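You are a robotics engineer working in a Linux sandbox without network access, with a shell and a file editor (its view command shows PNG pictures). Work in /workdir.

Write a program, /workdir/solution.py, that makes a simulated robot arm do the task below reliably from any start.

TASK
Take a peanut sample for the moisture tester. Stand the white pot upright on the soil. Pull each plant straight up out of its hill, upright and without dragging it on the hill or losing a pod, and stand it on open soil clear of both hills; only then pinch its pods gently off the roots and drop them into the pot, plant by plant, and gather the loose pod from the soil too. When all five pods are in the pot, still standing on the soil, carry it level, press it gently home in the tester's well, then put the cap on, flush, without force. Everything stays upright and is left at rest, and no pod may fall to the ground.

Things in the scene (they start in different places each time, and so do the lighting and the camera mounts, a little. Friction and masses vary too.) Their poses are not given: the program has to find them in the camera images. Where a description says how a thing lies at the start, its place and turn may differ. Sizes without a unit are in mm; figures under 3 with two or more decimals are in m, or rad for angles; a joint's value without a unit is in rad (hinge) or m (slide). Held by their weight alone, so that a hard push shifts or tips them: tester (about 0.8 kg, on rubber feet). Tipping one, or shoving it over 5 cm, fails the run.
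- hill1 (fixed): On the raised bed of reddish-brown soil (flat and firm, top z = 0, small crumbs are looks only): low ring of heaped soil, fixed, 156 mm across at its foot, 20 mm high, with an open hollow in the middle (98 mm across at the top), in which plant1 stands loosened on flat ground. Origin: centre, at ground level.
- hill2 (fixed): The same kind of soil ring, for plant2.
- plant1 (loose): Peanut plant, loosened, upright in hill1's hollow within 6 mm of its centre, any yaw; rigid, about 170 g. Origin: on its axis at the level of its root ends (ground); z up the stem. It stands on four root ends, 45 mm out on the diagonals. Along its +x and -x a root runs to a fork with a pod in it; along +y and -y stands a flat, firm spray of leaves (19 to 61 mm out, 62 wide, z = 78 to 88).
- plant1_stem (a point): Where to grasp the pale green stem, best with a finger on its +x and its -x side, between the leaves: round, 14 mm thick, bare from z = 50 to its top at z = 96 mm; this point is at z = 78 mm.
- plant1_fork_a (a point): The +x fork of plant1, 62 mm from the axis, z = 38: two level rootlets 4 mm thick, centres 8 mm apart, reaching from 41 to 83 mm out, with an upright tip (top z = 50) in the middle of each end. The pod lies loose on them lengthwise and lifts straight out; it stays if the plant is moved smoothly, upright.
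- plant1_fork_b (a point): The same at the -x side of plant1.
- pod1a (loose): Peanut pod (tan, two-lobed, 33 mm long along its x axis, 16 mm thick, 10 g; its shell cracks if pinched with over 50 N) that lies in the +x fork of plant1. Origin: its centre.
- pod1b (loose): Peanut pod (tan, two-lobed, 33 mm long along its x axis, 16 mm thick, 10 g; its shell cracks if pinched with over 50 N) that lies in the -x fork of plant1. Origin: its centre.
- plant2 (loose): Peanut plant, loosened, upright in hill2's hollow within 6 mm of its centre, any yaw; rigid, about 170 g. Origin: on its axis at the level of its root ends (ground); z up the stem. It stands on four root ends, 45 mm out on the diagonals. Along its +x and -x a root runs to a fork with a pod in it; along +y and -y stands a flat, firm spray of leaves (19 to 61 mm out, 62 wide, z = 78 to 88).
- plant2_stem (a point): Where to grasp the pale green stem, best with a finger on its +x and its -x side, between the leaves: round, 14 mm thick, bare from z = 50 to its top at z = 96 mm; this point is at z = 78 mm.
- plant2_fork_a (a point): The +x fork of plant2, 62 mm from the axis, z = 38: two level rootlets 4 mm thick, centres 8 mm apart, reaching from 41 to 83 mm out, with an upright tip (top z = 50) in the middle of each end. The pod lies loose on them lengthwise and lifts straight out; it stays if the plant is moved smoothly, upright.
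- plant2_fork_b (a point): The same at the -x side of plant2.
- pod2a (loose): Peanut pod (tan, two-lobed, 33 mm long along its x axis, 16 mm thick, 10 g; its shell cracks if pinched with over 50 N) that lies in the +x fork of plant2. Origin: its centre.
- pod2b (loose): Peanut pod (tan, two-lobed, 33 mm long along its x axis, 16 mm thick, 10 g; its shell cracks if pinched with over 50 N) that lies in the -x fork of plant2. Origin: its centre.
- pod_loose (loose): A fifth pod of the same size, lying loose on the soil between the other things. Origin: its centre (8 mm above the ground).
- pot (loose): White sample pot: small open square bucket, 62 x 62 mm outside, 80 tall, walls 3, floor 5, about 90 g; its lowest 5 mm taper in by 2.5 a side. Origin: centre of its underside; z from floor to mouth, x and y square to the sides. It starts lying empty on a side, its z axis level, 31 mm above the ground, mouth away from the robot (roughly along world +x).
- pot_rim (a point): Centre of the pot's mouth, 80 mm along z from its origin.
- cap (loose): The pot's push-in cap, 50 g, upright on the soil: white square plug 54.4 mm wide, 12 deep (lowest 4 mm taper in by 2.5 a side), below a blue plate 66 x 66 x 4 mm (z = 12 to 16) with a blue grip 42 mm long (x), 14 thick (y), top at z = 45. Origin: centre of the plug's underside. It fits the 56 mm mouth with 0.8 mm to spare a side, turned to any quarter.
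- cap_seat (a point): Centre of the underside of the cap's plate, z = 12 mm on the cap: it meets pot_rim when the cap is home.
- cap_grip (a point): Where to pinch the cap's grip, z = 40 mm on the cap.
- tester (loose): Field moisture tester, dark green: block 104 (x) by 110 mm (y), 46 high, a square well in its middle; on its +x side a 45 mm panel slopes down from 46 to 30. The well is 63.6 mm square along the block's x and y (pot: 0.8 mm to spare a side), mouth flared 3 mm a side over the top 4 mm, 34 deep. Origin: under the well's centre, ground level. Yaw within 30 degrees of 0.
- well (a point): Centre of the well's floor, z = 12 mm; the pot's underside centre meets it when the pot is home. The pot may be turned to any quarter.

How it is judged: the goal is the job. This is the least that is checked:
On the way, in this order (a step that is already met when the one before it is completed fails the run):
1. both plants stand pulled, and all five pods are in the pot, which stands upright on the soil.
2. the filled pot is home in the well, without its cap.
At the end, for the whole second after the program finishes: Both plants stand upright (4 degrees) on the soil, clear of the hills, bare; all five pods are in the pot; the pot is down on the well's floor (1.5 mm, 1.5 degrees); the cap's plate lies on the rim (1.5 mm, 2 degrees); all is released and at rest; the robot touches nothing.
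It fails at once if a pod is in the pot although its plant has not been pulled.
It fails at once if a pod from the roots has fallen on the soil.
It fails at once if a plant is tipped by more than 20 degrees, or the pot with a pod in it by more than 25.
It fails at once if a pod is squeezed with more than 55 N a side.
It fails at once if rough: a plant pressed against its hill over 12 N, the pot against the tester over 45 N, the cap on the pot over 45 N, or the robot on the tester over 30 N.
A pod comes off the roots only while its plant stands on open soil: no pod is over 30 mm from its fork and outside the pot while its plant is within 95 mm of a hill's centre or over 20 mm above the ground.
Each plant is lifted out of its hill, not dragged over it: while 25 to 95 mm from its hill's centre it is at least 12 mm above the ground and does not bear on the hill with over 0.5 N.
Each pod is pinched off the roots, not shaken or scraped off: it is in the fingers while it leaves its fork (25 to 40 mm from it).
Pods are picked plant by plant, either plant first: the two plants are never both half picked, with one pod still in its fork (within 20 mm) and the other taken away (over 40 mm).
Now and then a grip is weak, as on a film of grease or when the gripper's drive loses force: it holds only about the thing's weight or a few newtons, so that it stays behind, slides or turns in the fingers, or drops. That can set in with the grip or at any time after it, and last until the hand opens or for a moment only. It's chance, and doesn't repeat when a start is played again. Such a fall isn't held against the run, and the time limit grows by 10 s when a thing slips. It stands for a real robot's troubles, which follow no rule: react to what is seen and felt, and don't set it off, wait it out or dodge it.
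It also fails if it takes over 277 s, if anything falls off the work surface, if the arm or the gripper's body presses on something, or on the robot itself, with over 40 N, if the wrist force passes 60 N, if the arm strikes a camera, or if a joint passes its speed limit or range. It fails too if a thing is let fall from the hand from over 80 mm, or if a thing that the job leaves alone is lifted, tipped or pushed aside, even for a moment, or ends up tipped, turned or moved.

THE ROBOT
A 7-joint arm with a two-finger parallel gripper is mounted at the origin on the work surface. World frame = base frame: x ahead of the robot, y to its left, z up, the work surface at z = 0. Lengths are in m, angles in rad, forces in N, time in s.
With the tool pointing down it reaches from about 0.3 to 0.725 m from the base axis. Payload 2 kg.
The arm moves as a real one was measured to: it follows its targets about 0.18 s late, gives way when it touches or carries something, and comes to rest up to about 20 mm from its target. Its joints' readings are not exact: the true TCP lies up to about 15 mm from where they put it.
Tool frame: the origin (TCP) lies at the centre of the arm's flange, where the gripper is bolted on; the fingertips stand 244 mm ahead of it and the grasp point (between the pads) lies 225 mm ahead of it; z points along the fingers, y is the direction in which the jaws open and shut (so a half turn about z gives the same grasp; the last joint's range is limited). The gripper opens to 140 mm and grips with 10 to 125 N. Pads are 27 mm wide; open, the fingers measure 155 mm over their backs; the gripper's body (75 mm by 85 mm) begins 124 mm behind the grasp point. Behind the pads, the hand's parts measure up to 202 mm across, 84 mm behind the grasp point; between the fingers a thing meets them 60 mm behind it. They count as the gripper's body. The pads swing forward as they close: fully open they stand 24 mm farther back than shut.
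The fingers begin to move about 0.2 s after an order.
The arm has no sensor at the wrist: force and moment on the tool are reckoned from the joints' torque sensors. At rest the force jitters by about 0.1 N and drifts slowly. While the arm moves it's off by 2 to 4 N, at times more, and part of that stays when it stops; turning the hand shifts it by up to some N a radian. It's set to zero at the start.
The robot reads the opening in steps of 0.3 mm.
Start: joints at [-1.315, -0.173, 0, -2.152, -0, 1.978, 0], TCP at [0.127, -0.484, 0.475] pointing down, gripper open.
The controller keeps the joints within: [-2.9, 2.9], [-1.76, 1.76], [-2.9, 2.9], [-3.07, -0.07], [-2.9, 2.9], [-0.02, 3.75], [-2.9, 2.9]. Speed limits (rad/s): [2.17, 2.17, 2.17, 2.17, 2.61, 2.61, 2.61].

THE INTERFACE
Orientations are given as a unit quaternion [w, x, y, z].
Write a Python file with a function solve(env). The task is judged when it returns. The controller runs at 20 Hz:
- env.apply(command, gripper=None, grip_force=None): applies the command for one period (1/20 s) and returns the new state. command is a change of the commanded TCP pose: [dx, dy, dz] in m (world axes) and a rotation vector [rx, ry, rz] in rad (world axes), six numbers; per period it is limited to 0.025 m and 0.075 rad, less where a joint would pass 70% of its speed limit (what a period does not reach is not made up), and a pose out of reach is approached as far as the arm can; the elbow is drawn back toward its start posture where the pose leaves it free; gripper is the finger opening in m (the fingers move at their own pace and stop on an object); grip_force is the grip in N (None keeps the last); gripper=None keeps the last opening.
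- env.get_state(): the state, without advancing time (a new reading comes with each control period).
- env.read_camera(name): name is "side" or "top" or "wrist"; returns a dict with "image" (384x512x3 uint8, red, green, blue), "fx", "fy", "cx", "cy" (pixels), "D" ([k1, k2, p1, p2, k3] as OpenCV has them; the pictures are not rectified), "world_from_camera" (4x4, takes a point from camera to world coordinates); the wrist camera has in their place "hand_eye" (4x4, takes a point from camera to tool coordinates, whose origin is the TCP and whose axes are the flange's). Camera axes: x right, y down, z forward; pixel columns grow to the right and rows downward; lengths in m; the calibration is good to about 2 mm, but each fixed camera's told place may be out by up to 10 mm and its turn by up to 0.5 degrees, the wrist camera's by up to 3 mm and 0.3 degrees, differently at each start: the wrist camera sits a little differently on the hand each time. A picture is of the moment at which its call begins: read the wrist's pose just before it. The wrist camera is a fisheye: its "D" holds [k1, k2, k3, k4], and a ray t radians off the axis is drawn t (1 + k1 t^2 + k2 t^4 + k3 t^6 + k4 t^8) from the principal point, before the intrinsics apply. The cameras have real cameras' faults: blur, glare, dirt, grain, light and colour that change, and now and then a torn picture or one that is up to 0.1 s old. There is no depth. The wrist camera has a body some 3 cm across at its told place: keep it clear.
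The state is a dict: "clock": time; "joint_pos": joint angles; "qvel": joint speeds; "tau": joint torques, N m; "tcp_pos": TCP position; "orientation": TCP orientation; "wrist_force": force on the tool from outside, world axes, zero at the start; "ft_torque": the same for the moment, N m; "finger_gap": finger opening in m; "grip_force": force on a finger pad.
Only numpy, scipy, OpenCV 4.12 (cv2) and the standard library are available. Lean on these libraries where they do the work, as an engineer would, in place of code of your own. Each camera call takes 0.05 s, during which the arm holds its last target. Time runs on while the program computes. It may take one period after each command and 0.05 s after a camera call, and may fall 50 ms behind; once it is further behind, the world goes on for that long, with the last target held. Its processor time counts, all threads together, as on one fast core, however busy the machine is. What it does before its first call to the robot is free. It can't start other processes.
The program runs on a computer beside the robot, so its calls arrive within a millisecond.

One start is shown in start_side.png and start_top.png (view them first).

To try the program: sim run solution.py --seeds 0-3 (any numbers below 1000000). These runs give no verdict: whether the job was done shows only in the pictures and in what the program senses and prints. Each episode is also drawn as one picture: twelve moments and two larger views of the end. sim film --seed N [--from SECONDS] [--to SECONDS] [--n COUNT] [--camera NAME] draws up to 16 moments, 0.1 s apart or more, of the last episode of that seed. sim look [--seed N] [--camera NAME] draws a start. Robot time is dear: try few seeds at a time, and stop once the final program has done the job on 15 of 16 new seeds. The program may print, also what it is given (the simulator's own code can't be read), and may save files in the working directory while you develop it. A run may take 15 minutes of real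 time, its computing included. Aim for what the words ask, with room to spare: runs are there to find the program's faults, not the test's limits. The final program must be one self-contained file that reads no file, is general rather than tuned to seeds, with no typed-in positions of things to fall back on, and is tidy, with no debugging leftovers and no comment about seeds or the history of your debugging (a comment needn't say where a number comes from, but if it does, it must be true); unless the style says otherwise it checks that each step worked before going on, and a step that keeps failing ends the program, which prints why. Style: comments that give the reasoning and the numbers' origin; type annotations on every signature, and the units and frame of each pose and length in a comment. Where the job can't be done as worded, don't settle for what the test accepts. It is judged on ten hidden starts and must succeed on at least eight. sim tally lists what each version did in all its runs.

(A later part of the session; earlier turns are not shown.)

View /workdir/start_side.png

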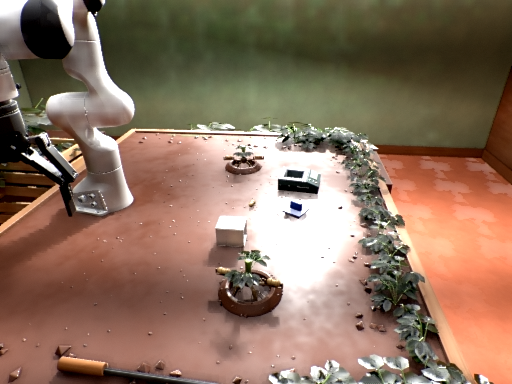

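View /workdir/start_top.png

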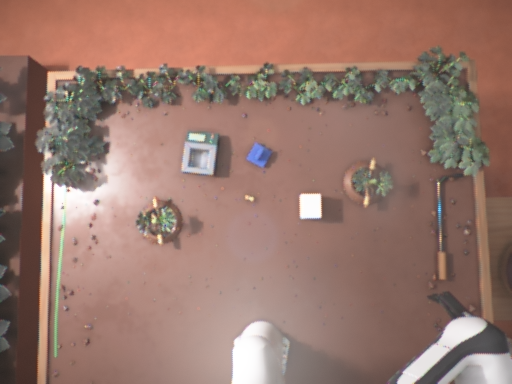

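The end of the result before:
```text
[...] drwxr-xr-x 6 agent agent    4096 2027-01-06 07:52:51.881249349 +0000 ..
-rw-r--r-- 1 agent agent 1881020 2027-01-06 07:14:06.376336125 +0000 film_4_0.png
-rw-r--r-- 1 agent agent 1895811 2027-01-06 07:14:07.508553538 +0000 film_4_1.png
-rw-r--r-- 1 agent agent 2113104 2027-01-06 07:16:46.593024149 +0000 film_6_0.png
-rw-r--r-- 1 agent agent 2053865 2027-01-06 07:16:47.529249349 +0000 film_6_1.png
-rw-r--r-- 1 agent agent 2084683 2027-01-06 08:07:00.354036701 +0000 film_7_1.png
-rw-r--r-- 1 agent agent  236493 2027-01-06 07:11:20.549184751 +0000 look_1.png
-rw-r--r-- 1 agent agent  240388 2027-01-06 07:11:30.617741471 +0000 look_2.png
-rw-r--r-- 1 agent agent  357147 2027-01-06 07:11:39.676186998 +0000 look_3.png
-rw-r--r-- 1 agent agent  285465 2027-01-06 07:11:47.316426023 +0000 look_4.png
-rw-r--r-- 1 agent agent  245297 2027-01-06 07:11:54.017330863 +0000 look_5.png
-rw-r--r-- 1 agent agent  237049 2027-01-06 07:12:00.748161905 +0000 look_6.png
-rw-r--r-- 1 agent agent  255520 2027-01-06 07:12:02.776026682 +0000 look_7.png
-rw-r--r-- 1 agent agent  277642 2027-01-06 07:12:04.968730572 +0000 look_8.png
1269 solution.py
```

```bash
cd /workdir; cat > dev/e2_tail.py <<'E'

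import pickle,time
def solve(env):
    np.set_printoptions(precision=1,suppress=True,linewidth=170)
    log=[]
    class E:
        get_state=env.get_state
        def apply(s,d,**k):
            r=env.apply(d,**k); log.append((r,np.array(d),a.goal,a.trim.copy())); return r
    a=Arm(E())
    for n in ('wrist','wrist','wrist','top','top'):
        t=time.time(); env.read_camera(n); print(n,round(time.time()-t,2))
    t=time.time()
    for p,yaw,pitch in [((.55,-.38,.22),-.6,0),((.46,-.15,.2),.1,0),((.53,-.14,.2),.1,.62),((.5,.12,.2),1.23,-.95),((.5,.12,.2),-.3,0),((.42,.38,.2),2.2,0),((.38,.15,.2),-.9,0),((.3,.25,.2),2.3,0),((.5,.12,.2),-.3,0),((.57,-.24,.2),-.6,0),((.64,.2,.2),1.1,0)]:
        for dz,v in ((0,.4),(-.05,.13),(0,.2)):
            a.move(down(np.add(p,(0,0,dz)),yaw,pitch),v); t0=a.state['clock']
            if v!=.2:
                a.settle(); d=difference(a.hand(),a.goal); print('%.1f %.2f'%(t0,a.state['clock']-t0),d[:3]*1e3,np.degrees(d[3:]),a.trim*1e3)
    print('wall',time.time()-t)
    pickle.dump(log,open('data/e2.pkl','wb'))
E
cat solution.py dev/e2_tail.py > dev/e2.py; time sim run dev/e2.py --seeds 2
```

```text
seed 2: stopped at 0.00 s: the program stopped with an error, or used up its computing time (0.0 s)
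  peaks (forces smoothed over 0.04 s; joint_speed as a share of its limit): {'wrist_N': 0.0, 'joint_speed': 0.0}
  printed:
    Traceback (most recent call last):
      File "/workdir/dev/e2.py", line 1279, in solve
        a=Arm(E())
      File "/workdir/dev/e2.py", line 183, in __init__
        self.state = env.get_state()
                     ~~~~~~~~~~~~~^^
    TypeError: make.<locals>.<lambda>() takes 0 positional arguments but 1 was given
1 run

real	0m3.955s
user	0m0.051s
sys	0m0.021s
```

```bash
cd /workdir; sed -i 's/get_state=env.get_state/get_state=staticmethod(env.get_state)/' dev/e2_tail.py; cat solution.py dev/e2_tail.py > dev/e2.py; time sim run dev/e2.py --seeds 2
```

```text
seed 2: ran (77.1 s)
  peaks (forces smoothed over 0.04 s; joint_speed as a share of its limit): {'wrist_N': 2.15, 'joint_speed': 0.72}
  printed:
    wrist 7.77
    wrist 0.59
    wrist 0.61
    top 0.88
    top 0.5
    1.9 1.60 [ 1.   0.9 -1. ] [ 0.   0.1 -0.1] [ 0.7  2.2  1.8  4.5 -0.5 -4.4 -3.7]
    4.3 0.90 [ 0.1 -0.7 -0.6] [-0.1  0.1  0.1] [-0.6  1.1  1.8  1.6  1.  -0.5 -5. ]
    6.9 1.60 [-0.9  0.3  0.3] [0.1 0.  0.1] [-0.8  1.4  1.9  0.7  1.7  3.  -4.3]
    9.3 0.50 [ 0.7 -0.1  0. ] [ 0.1 -0.1  0.1] [-1.1  3.9  2.4 -0.1 -0.3  5.8 -1.6]
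    11.2 1.60 [-9.1  0.7 -1.2] [-0.2 -1.6  0.5] [ 6.4 10.2 -1.1  9.3 -4.1 -4.2 -1.9]
    13.7 1.60 [-6.6  0.5 -2. ] [ 0.1 -0.2  0.2] [  9.5  22.1  -3.5  21.2  -2.5 -16.1  -3. ]
    18.4 1.60 [-2.   0.9  1. ] [ 0.6 -0.2  0.6] [12.9 33.6 -1.3 31.3 -0.1 -9.  -1.2]
    20.8 1.60 [-1.   3.8  0.1] [1.6 0.2 1. ] [16.5 36.4  3.4 33.6 -0.   2.6 -0.7]
    25.2 1.60 [-1.4  4.1  2.1] [ 0.5 -2.5  1.2] [  6.4  42.1   7.4  40.6 -12.6  -2.6  12.3]
    27.6 1.60 [0.5 0.8 0.2] [ 0.2 -1.2  0.3] [  1.6  49.2   4.8  50.9 -14.3 -14.2  22.8]
    33.0 1.60 [-1.   2.  -1.4] [0.8 1.2 0.1] [  3.1  43.4  -0.5  52.  -23.1 -11.8  25.1]
    35.5 1.60 [-0.6  1.2 -1.3] [ 0.6  1.3 -0.2] [  7.   38.9  -7.1  43.6 -35.   -0.   37. ]
    41.6 1.60 [-0.5 -2.6  1.9] [-1.9 -1.2  0.4] [ 17.1  44.2 -19.8  40.  -28.3 -11.2  36.6]
    44.0 1.60 [ 0.3 -1.3  0.4] [-1.2 -0.7  0.5] [ 28.6  50.1 -31.3  42.  -16.7 -13.7  25.1]
    50.3 1.60 [-0.3 -1.2 -0.5] [-0.1  1.  -0.4] [ 25.3  43.9 -27.2  37.4 -24.7  -6.9  20.7]
    52.7 1.60 [-1.6 -0.9 -1.8] [-0.8  1.3 -0.1] [ 19.4  42.3 -24.2  29.7 -36.2   4.7  23.8]
    58.2 1.60 [ 1.7 -1.6 -1.7] [-0.5 -1.7  0.2] [ 18.4  48.1 -19.7  43.8 -29.3  -3.8  24.7]
    60.6 1.60 [ 1.8 -1.  -0.2] [-0.7 -1.1  0.5] [ 22.7  48.1 -18.7  52.2 -17.6 -15.5  16.7]
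    64.3 1.60 [ 2.6 -2.6  1. ] [-1.  -1.6  0.2] [ 21.5  47.3 -16.4  64.5  -2.1 -31.1  17.2]
    66.8 1.60 [ 1.8 -1.5  0.3] [-0.3 -0.7  0.1] [ 23.9  41.7 -15.2  60.4  -0.9 -42.5  24.3]
    71.2 1.60 [-1.1  2.9 -1.3] [0.4 0.4 0.1] [ 33.7  44.  -22.4  71.3 -13.8 -50.2  27. ]
    73.5 1.60 [-0.8  1.1 -1.4] [ 0.1  0.2 -0. ] [ 32.1  43.3 -26.8  71.  -20.4 -45.3  25.8]
    wall 197.54578495025635
seed 2 drawn, picture: /workdir/pics/film_9_2.png
1 run

real	3m39.586s
user	0m0.067s
sys	0m0.023s
```

```bash
cd /workdir; cat > dev/a7.py <<'E'
import sys,pickle; sys.path.insert(0,'dev')
from armsim import *
np.set_printoptions(precision=3,suppress=True,linewidth=150)
XA=np.load('data/arm.npy'); LIM=.7*.05*np.array([2.17]*4+[2.61]*3)
def err(T,C): return np.r_[T[:3,3]-C[:3,3],Ro.from_matrix(T[:3,:3]@C[:3,:3].T).as_rotvec()]
class A2(Arm):
    def __init__(s,lam=1e-3,its=3,mode='scale',k=.046,w=1,nullit=False,x=XA): Arm.__init__(s,x); s.p=lam,its,mode,k,w,nullit; s.clip=[]
    def apply(s,d,gripper=None,grip_force=None):
        lam,its,mode,k,w,nullit=s.p; T=fk(s.qc)[0]; T[:3,3]+=d[:3]; T[:3,:3]=Ro.from_rotvec(d[3:]).as_matrix()@T[:3,:3]; x=s.qc.copy(); W=np.r_[1,1,1,w,w,w]
        for i in range(its):
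            C,J=fk(x); J=J*W[:,None]; P=J.T@np.linalg.inv(J@J.T+lam**2*np.eye(6)); n=-(np.eye(7)-np.linalg.pinv(J)@J)[:,2]*x[2]*k
            x=x+P@(W*err(T,C))+(n/its if nullit else n*(i==0))
        dq=x-s.qc; m=np.max(abs(dq)/LIM); s.clip.append(m)
        if mode=='scale': dq/=max(1,m)
        if mode=='clip': dq=np.clip(dq,-LIM,LIM)
        s.qc=s.qc+dq; return s.tick()
L=pickle.load(open('data/e2.pkl','rb')); q=np.array([l[0]['joint_pos'] for l in L])
def run(kw):
    a=A2(**kw); Q=np.array([a.apply(l[1])['joint_pos'] for l in L]); E=np.array([err(fk(x)[0],fk(y)[0]) for x,y in zip(Q,q)]); return Q,E,np.array(a.clip)
if __name__=='__main__':
    from multiprocessing import Pool
    C=[dict(mode='none'),dict(),dict(mode='clip'),dict(its=1),dict(its=1,lam=.02),dict(its=1,lam=.05),dict(its=2,lam=.05),dict(its=3,lam=.05),dict(its=2),dict(w=.3),dict(k=.1),dict(k=.02)]
    R=Pool(4).map(run,C)
    for c,(Q,E,cl) in zip(C,R): print(c,np.sqrt((E**2).mean(0))*1e3,np.sqrt(((Q-q)**2).mean(0))*1e3,(cl>1).sum(),cl.max())
    plot([(str(j),[R[0][1][:,j],R[1][1][:,j],R[3][1][:,j]]) for j in range(6)]+[('clip',[R[0][2]]),('q3',[q[:,2],R[1][0][:,2]]),('q4',[q[:,3]]),('v',list(np.array([l[0]['qvel'] for l in L]).T[[0,3,5,6]]))],'m0.png')
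E
export OMP_NUM_THREADS=1 OPENBLAS_NUM_THREADS=1; python3 dev/a7.py
```

View /workdir/m0.png

```text
{'mode': 'none'} [11.306  3.79   1.26  24.624 31.125 13.488] [39.497 44.609 43.867 58.937 30.157 44.784 26.744] 16 1.3626322570632539
{} [1.025 1.207 1.354 3.218 3.989 2.75 ] [34.852  3.24  34.882  3.179  9.202  3.938  5.974] 14 1.2558692510134897
{'mode': 'clip'} [ 4.283  7.203 33.08  78.979 82.618 76.836] [50.231 56.337 52.447 20.783 83.729 61.598 74.112] 15 1.2901103452547096
{'its': 1} [19.493  4.861 15.954 76.307 55.846 19.887] [ 47.298  49.011  48.617 110.23   85.196 118.363  58.527] 16 1.2592003289061362
{'its': 1, 'lam': 0.02} [18.682  5.463 16.673 74.806 56.077 20.208] [ 44.497  46.163  46.652 108.769  83.859 118.488  57.332] 14 1.2481948383842179
{'its': 1, 'lam': 0.05} [18.177  9.471 20.605 68.423 56.724 22.096] [ 35.208  44.261  41.751 111.766  78.465 121.402  56.119] 8 1.199153299893399
{'its': 2, 'lam': 0.05} [1.506 1.496 1.771 3.955 4.713 2.595] [33.961  5.263 35.154  6.474  9.294  6.863  7.147] 14 1.2230862765555726
{'its': 3, 'lam': 0.05} [1.033 1.192 1.19  3.255 4.037 2.766] [34.785  3.32  34.902  3.091  9.237  3.94   6.109] 14 1.2514770562211779
{'its': 2} [1.021 1.206 1.345 3.218 3.991 2.745] [34.848  3.246 34.879  3.152  9.204  3.943  5.981] 14 1.2556884382364821
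{'w': 0.3} [1.025 1.207 1.354 3.218 3.989 2.75 ] [34.852  3.24  34.882  3.179  9.202  3.938  5.974] 14 1.2558692427147662
{'k': 0.1} [1.041 1.342 1.152 4.624 4.131 3.366] [92.665  6.427 92.343  2.559 21.302  5.41  15.775] 15 1.2552721650904404
{'k': 0.02} [1.117 1.35  1.395 5.496 4.876 3.401] [115.609   6.72  118.054   3.845  29.478   5.591  21.274] 14 1.2575300752111114
```

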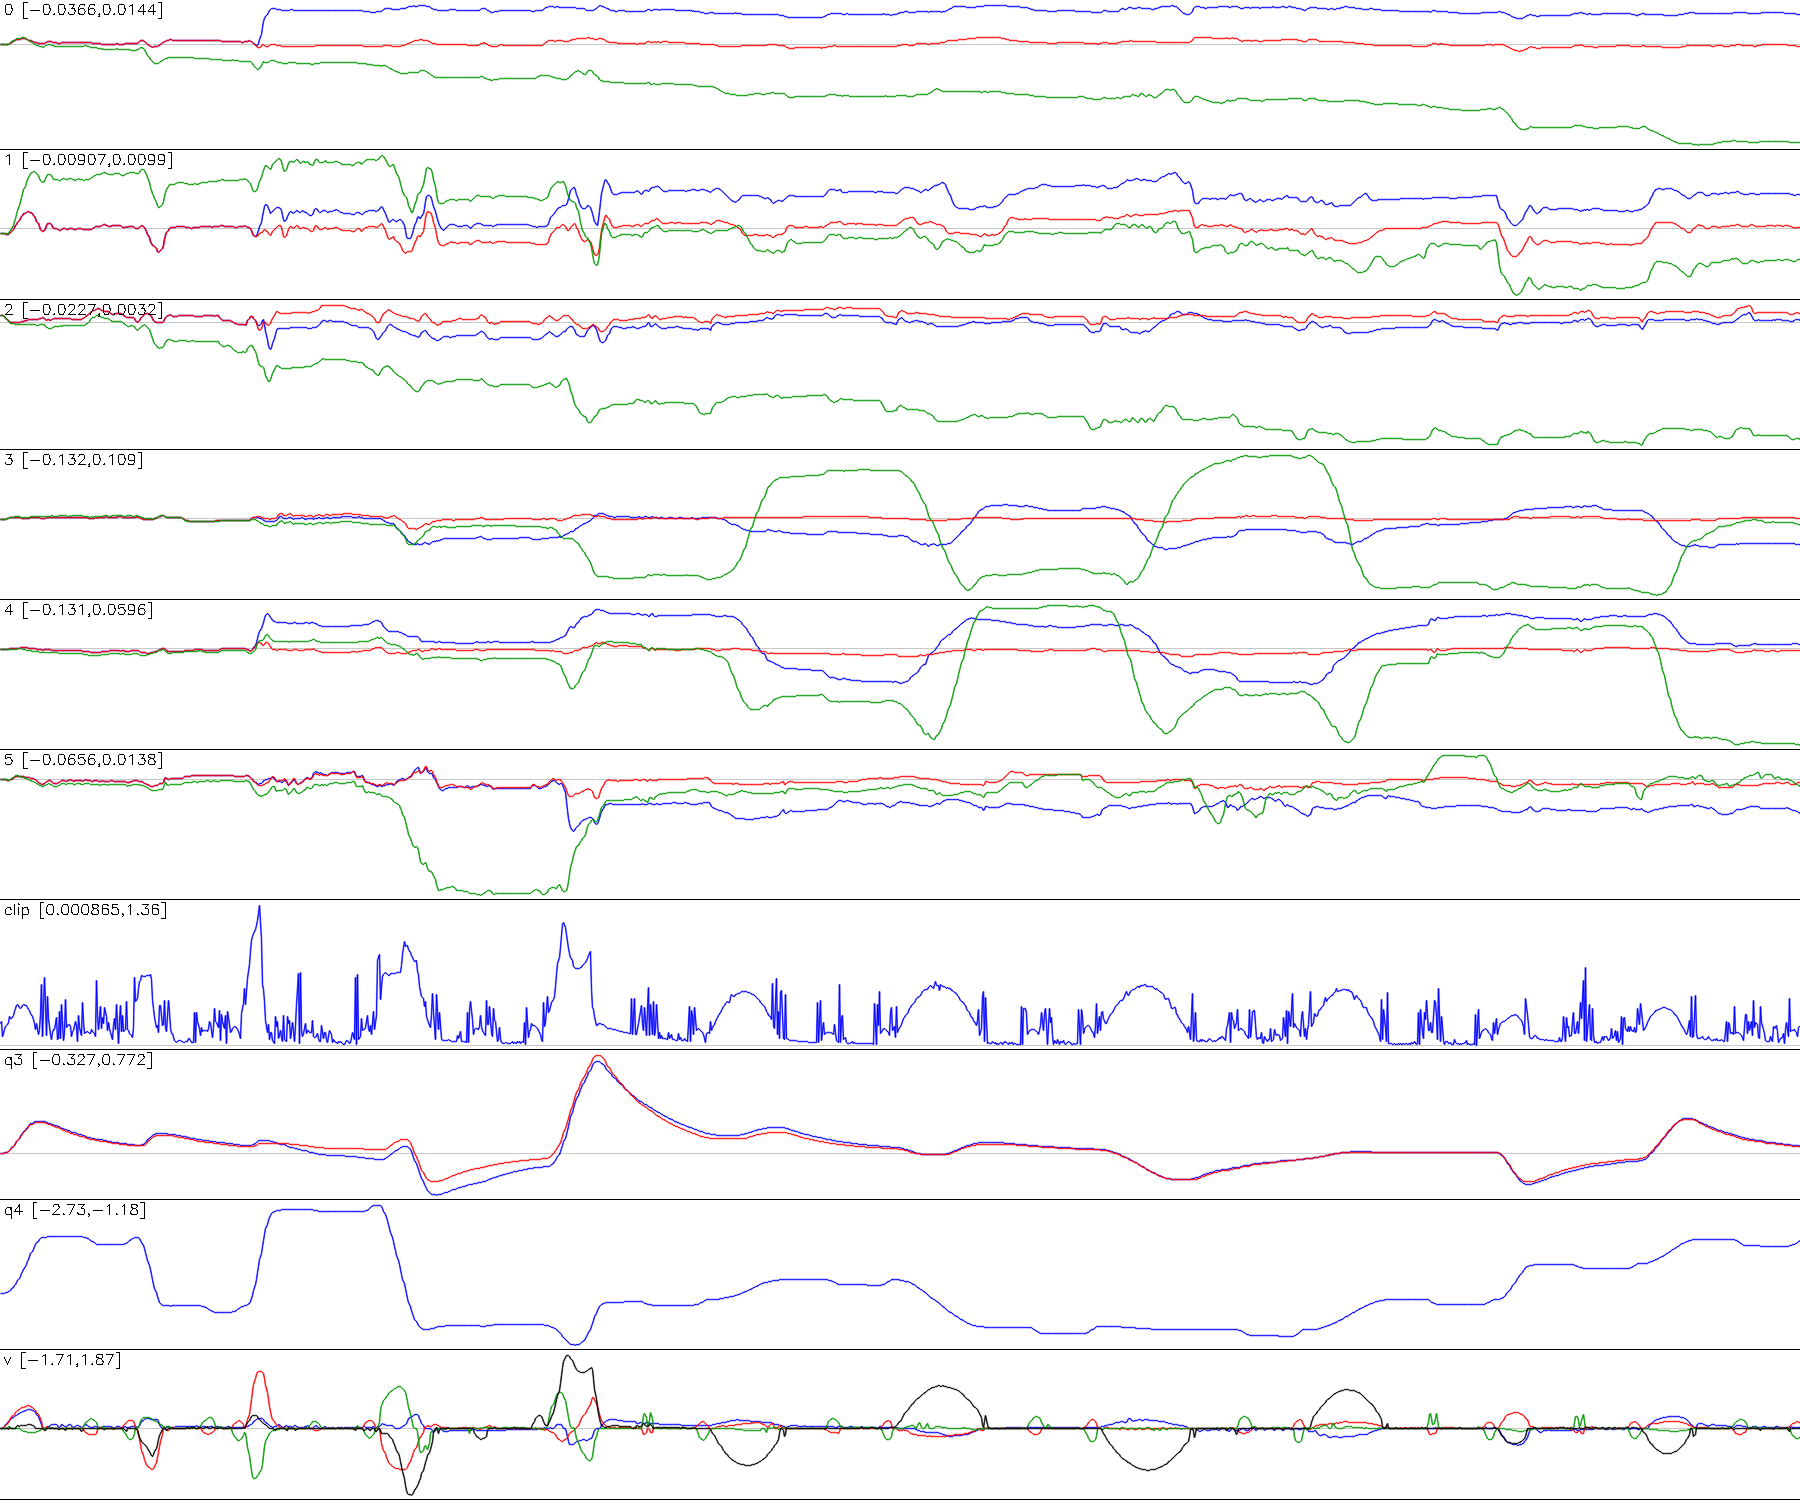

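```bash
cd /workdir; cat > dev/a8.py <<'E'
import sys; sys.path.insert(0,'dev')
from a7 import *
from scipy.optimize import least_squares; from multiprocessing import Pool
sc=np.abs(XA)*.3+np.r_[[0]*7,.02,[0]*21,[.1]*7]
def f(z):
    x=XA+z*sc; Q,E,_=run(dict(x=x,k=x[0],its=2)); from scipy.ndimage import uniform_filter1d as uf
    d=Q-q; return np.r_[((d-uf(d,60,axis=0))*400).ravel(),(E*[300,300,300,80,80,80]).ravel(),z*4]
P=Pool(4)
def jac(z): r=P.map(f,[z]+[z+.05*e for e in np.eye(36)]); return (np.array(r[1:])-r[0]).T/.05
r=least_squares(f,np.zeros(36),jac,max_nfev=7,loss='soft_l1'); x=XA+r.x*sc
print(np.std(f(r.x*0)),np.std(r.fun)); print(x[:8]);print(x[8:].reshape(4,7)); np.save('data/arm2.npy',x)
E
export OMP_NUM_THREADS=1 OPENBLAS_NUM_THREADS=1; time python3 dev/a8.py
python3 - <<'E'
import pickle,numpy as np
u=pickle._Unpickler(open('data/s1.pkl','rb'))
try: u.load()
except Exception as e: print(repr(e))
V=[v for v in u.memo.values() if isinstance(v,dict) and 'image' in v and 'gap' in v]
print(len(V)); pickle.dump(V,open('data/old1.pkl','wb'))
import sys; sys.path.insert(0,'dev'); from mos import *
I=[i for i in (8,10,14,21,22,36,37,41,45,51,54,57) if i<len(V)]
mosaic([(V[i]['image']*1.3).clip(0,255).astype(np.uint8)[60:360,120:520] for i in I],'m0.png',4,I)
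E
```

View /workdir/m0.png

```text
0.9038323911080268 0.8121066628962347
[  0.04    0.073 379.828  16.292  34.918   2.225   4.401  -0.003]
[[ 4.633  5.705  6.363  5.718  3.475  2.282  0.984]
 [ 0.263  0.754  0.193  0.089  0.095  0.114  0.061]
 [ 0.701  1.156  0.667  0.953  0.78   0.582  0.533]
 [-0.14  -1.468 -0.161  1.131 -0.052 -0.036  0.016]]
EOFError()
58

real	7m53.689s
user	26m40.051s
sys	0m1.179s
```

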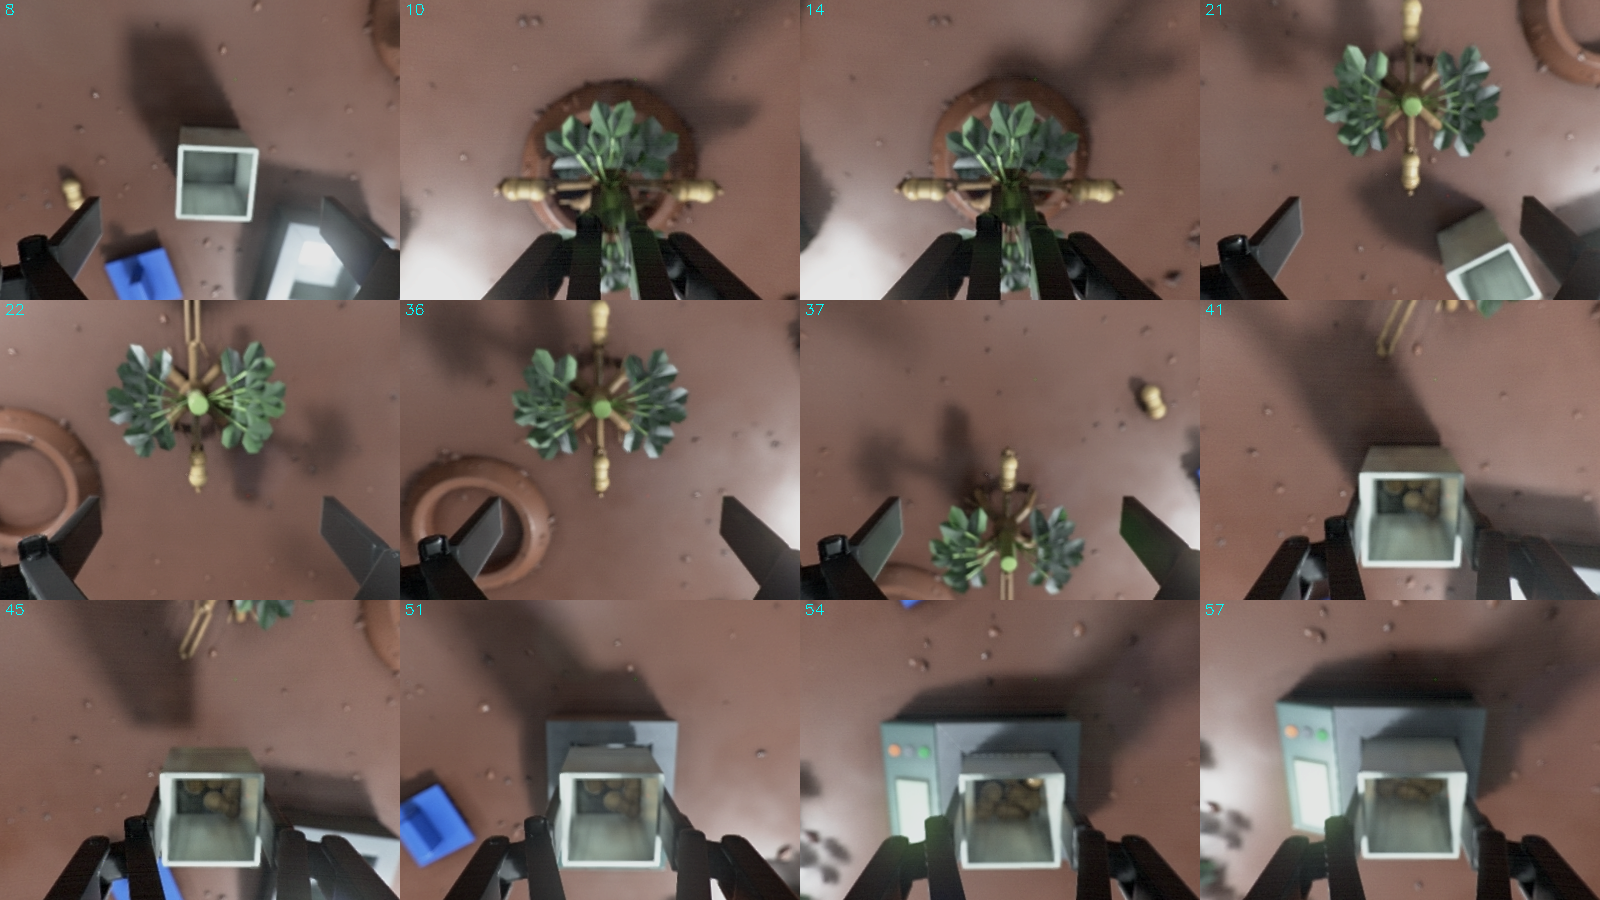

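```bash
cd /workdir; python3 - <<'E'
s=open('solution.py').read()
def rep(a,b):
    global s
    assert s.count(a)==1,(s.count(a),a); s=s.replace(a,b)
def between(a,b,new):
    global s
    i=s.index(a); j=s.index(b,i); s=s[:i]+new+s[j:]
rep('JOINT_STEP = 0.6 * TICK * np.array([2.17] * 4 + [2.61] * 3)  # rad a period: below the 70% cut-off','JOINT_SPEED = np.array([2.17] * 4 + [2.61] * 3)  # rad / s')
between('FLANGE_SPRING =','\n\ndef kinematics','''FLANGE_SPRING = np.diag([380.0] * 3 + [16.0] * 3)  # N / m and N m / rad, world axes
FRICTION = np.array([0.7, 1.16, 0.67, 0.95, 0.78, 0.58, 0.53])  # N m
SAG = np.array([-0.1, -1.45, -0.15, 1.1, -0.05, -0.04, 0])  # N m
PP = [1.0, 0.003, 1.0, 0.2, 0.1, 0.01, 4.0]
''')
rep('self.trim += 1.0 * TICK * np.clip(error, -0.006, 0.006) / (1 + 4 * pace)','self.trim += PP[2] * TICK * np.clip(error, -PP[5], PP[5]) / (1 + PP[6] * pace)')
rep('- 0.1 * self.state["qvel"]','- PP[4] * self.state["qvel"]')
rep('drive * FRICTION * np.clip(ahead / 0.003, -1, 1)','PP[0] * drive * FRICTION * np.clip(ahead / PP[1], -1, 1)')
rep('0.2 * drive * np.clip','PP[3] * drive * np.clip')
between("        # What the controller cuts off is lost","        self.command = nudged",'''        # What the controller cuts off at 70% of a joint's speed is lost, so stay under that, at the
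        # posture it is aiming for, and make up the rest later.
        posture = self.state["joint_pos"] + to_joints @ difference(self.command, tool)
        turning = np.linalg.pinv(kinematics(posture)[1]) @ change / TICK
        change /= max(1.0, norm(change[:3]) / 0.024, norm(change[3:]) / 0.073,
                      np.max(np.abs(turning) / (0.6 * JOINT_SPEED)))
''')
between("    def move(self","            self.step(target)",'''    def move(self, goal: Array, speed: float = 0.4, spin: float = 1.3,
             watch: Callable[[], None] | None = None) -> None:
        """Go smoothly to a world hand pose at up to a speed (m/s) and a spin (rad/s).

        watch is called every period and may end the move by raising.
        """
        shares = np.linspace(0, 1, 13)
        way = arc_between(self.goal, goal, shares)
        joints, times = self.state["joint_pos"], [0.0]
        for a, b in zip(way, way[1:]):
            leg, at_tool = difference(b, a), difference(b @ inv(HAND), a @ inv(HAND))
            turning = np.linalg.pinv(kinematics(joints)[1]) @ at_tool
            joints = joints + turning
            times.append(times[-1] + max(norm(leg[:3]) / speed, norm(at_tool[:3]) / 0.43, norm(leg[3:]) / spin,
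                                         np.max(np.abs(turning) / (0.47 * JOINT_SPEED)), 1e-4))
        # Averaging over 0.35 s (less for a nudge) rounds the start and the stop.
        ramp = int(np.clip(2 * times[-1] / TICK, 3, 7))
        progress = np.interp(np.arange(2 - ramp, times[-1] / TICK + ramp) * TICK, times, shares)
        for target in arc_between(self.goal, goal, np.convolve(progress, np.ones(ramp) / ramp, "valid")):
''')
open('solution.py','w').write(s)
E
cat > dev/tune.py <<'E'
import sys; sys.path[:0]=['.','dev']
import a7, solution as S, numpy as np
from multiprocessing import Pool
X2=np.load('data/arm2.npy'); X1=np.load('data/arm.npy')
def test(P,seed,N=5,verbose=False):
    S.PP[:]=P; rng=np.random.default_rng(seed); x=(X2 if seed%3 else (X1+X2)/2).copy(); x[22:29]*=rng.uniform(.92,1.08,7); x[29:]+=rng.normal(0,.06,7)*x[22:29]
    env=a7.A2(x=x,k=x[0],its=2); a=S.Arm(env); out=[]
    for i in range(N):
        b=rng.uniform(-.7,.7); r=rng.uniform(.36,.66); p=np.array([r*np.cos(b),r*np.sin(b),.13]); yaw=b+rng.uniform(-1.5,1.5); T=[];Er=[]
        for dp,v,tol in ((0,.4,.004),(np.r_[rng.normal(0,.003,2),-.01],.4,.002),([0,0,-.065],.12,.0008)):
            p=p+dp; lat=[]; a.move(S.down(p,yaw),v,watch=lambda:lat.append(np.linalg.norm(S.difference(a.hand(),a.goal)[:2]))); t=env.t; a.settle(tol); T.append(env.t-t)
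        a.wait(.8); d=S.difference(a.hand(),a.goal); out.append(T+[np.linalg.norm(d[:3])*1e3,np.degrees(np.linalg.norm(d[3:])),max(lat)*1e3]); a.move(S.down(p+[0,0,.07],yaw),.2)
    if verbose: print(np.array(out),a.trim*1e3,max(env.clip))
    return np.array(out)
def cost(z): return np.vstack([test(np.exp(z),k,4) for k in range(3)]).mean(0)@[1,1,1,1,1,.3]
if __name__=='__main__':
    np.set_printoptions(precision=4,suppress=True); z=np.log(S.PP); test(np.exp(z),10,8,True)
    P=Pool(4); sg=np.array([.15,.4,.7,.6,.25,.5,.5]); rng=np.random.default_rng(0)
    for it in range(6):
        Z=z+sg*rng.normal(size=(24,7)); c=np.array(P.map(cost,Z)); b=Z[np.argsort(c)[:6]]; z=b.mean(0); sg=.6*sg+.4*b.std(0); print(c.min(),np.median(c),np.exp(z),flush=True)
    test(np.exp(z),10,8,True)
E
export OMP_NUM_THREADS=1 OPENBLAS_NUM_THREADS=1; time python3 dev/tune.py
```

```text
[[1.3    0.7    1.6    1.6729 0.3575 3.2284]
 [0.35   0.45   0.55   0.4475 0.2716 2.6382]
 [0.25   0.45   1.15   0.8119 0.1496 2.1719]
 [0.65   0.6    0.55   0.3138 0.1767 2.9186]
 [0.45   0.45   0.7    0.9655 0.2648 2.2056]
 [0.3    0.45   1.6    1.1338 0.3512 2.2854]
 [0.35   0.55   1.5    0.7394 0.1651 2.1715]
 [0.5    0.65   0.55   0.5057 0.2026 2.8393]] [-7.0682 -1.3475  4.7264 -3.3681 -0.2032  5.5369 -5.9262] 0.8155782046867996
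2.9702601944751015 4.12859234342913 [1.0646 0.0027 0.7909 0.1935 0.09   0.005  4.9398]
3.2146464978318217 3.6865953864022245 [1.11   0.0025 0.3801 0.204  0.0902 0.0049 6.3164]
2.7395479272387564 3.2792111816753238 [1.062  0.002  0.2804 0.1751 0.1055 0.0044 6.1403]
2.789408476476546 3.216213217023156 [0.9914 0.0024 0.2383 0.1723 0.1263 0.0034 6.1028]
2.7432927592707506 3.002497028420216 [1.0103 0.0025 0.2124 0.158  0.1248 0.0036 5.1838]
2.7495563975585173 2.8930098758984655 [0.956  0.0024 0.2231 0.1313 0.1247 0.0039 6.604 ]
[[0.8    0.8    0.5    1.2546 0.6171 2.0124]
 [0.25   0.4    0.5    0.7734 0.1103 1.7787]
 [0.3    0.45   0.5    1.0264 0.0408 1.6069]
 [0.65   0.65   0.5    0.7364 0.1119 1.8664]
 [0.3    0.7    0.65   0.5295 0.2604 1.6078]
 [0.3    0.45   0.55   1.0036 0.3751 1.6391]
 [0.3    0.45   0.65   0.7421 0.0303 1.593 ]
 [0.3    0.4    0.5    0.7193 0.3174 2.3148]] [-1.1327  2.6991  0.3864 -0.3128 -0.1761  3.8348 -1.0117] 0.8001177685141083

real	6m33.101s
user	24m29.315s
sys	0m0.407s
```

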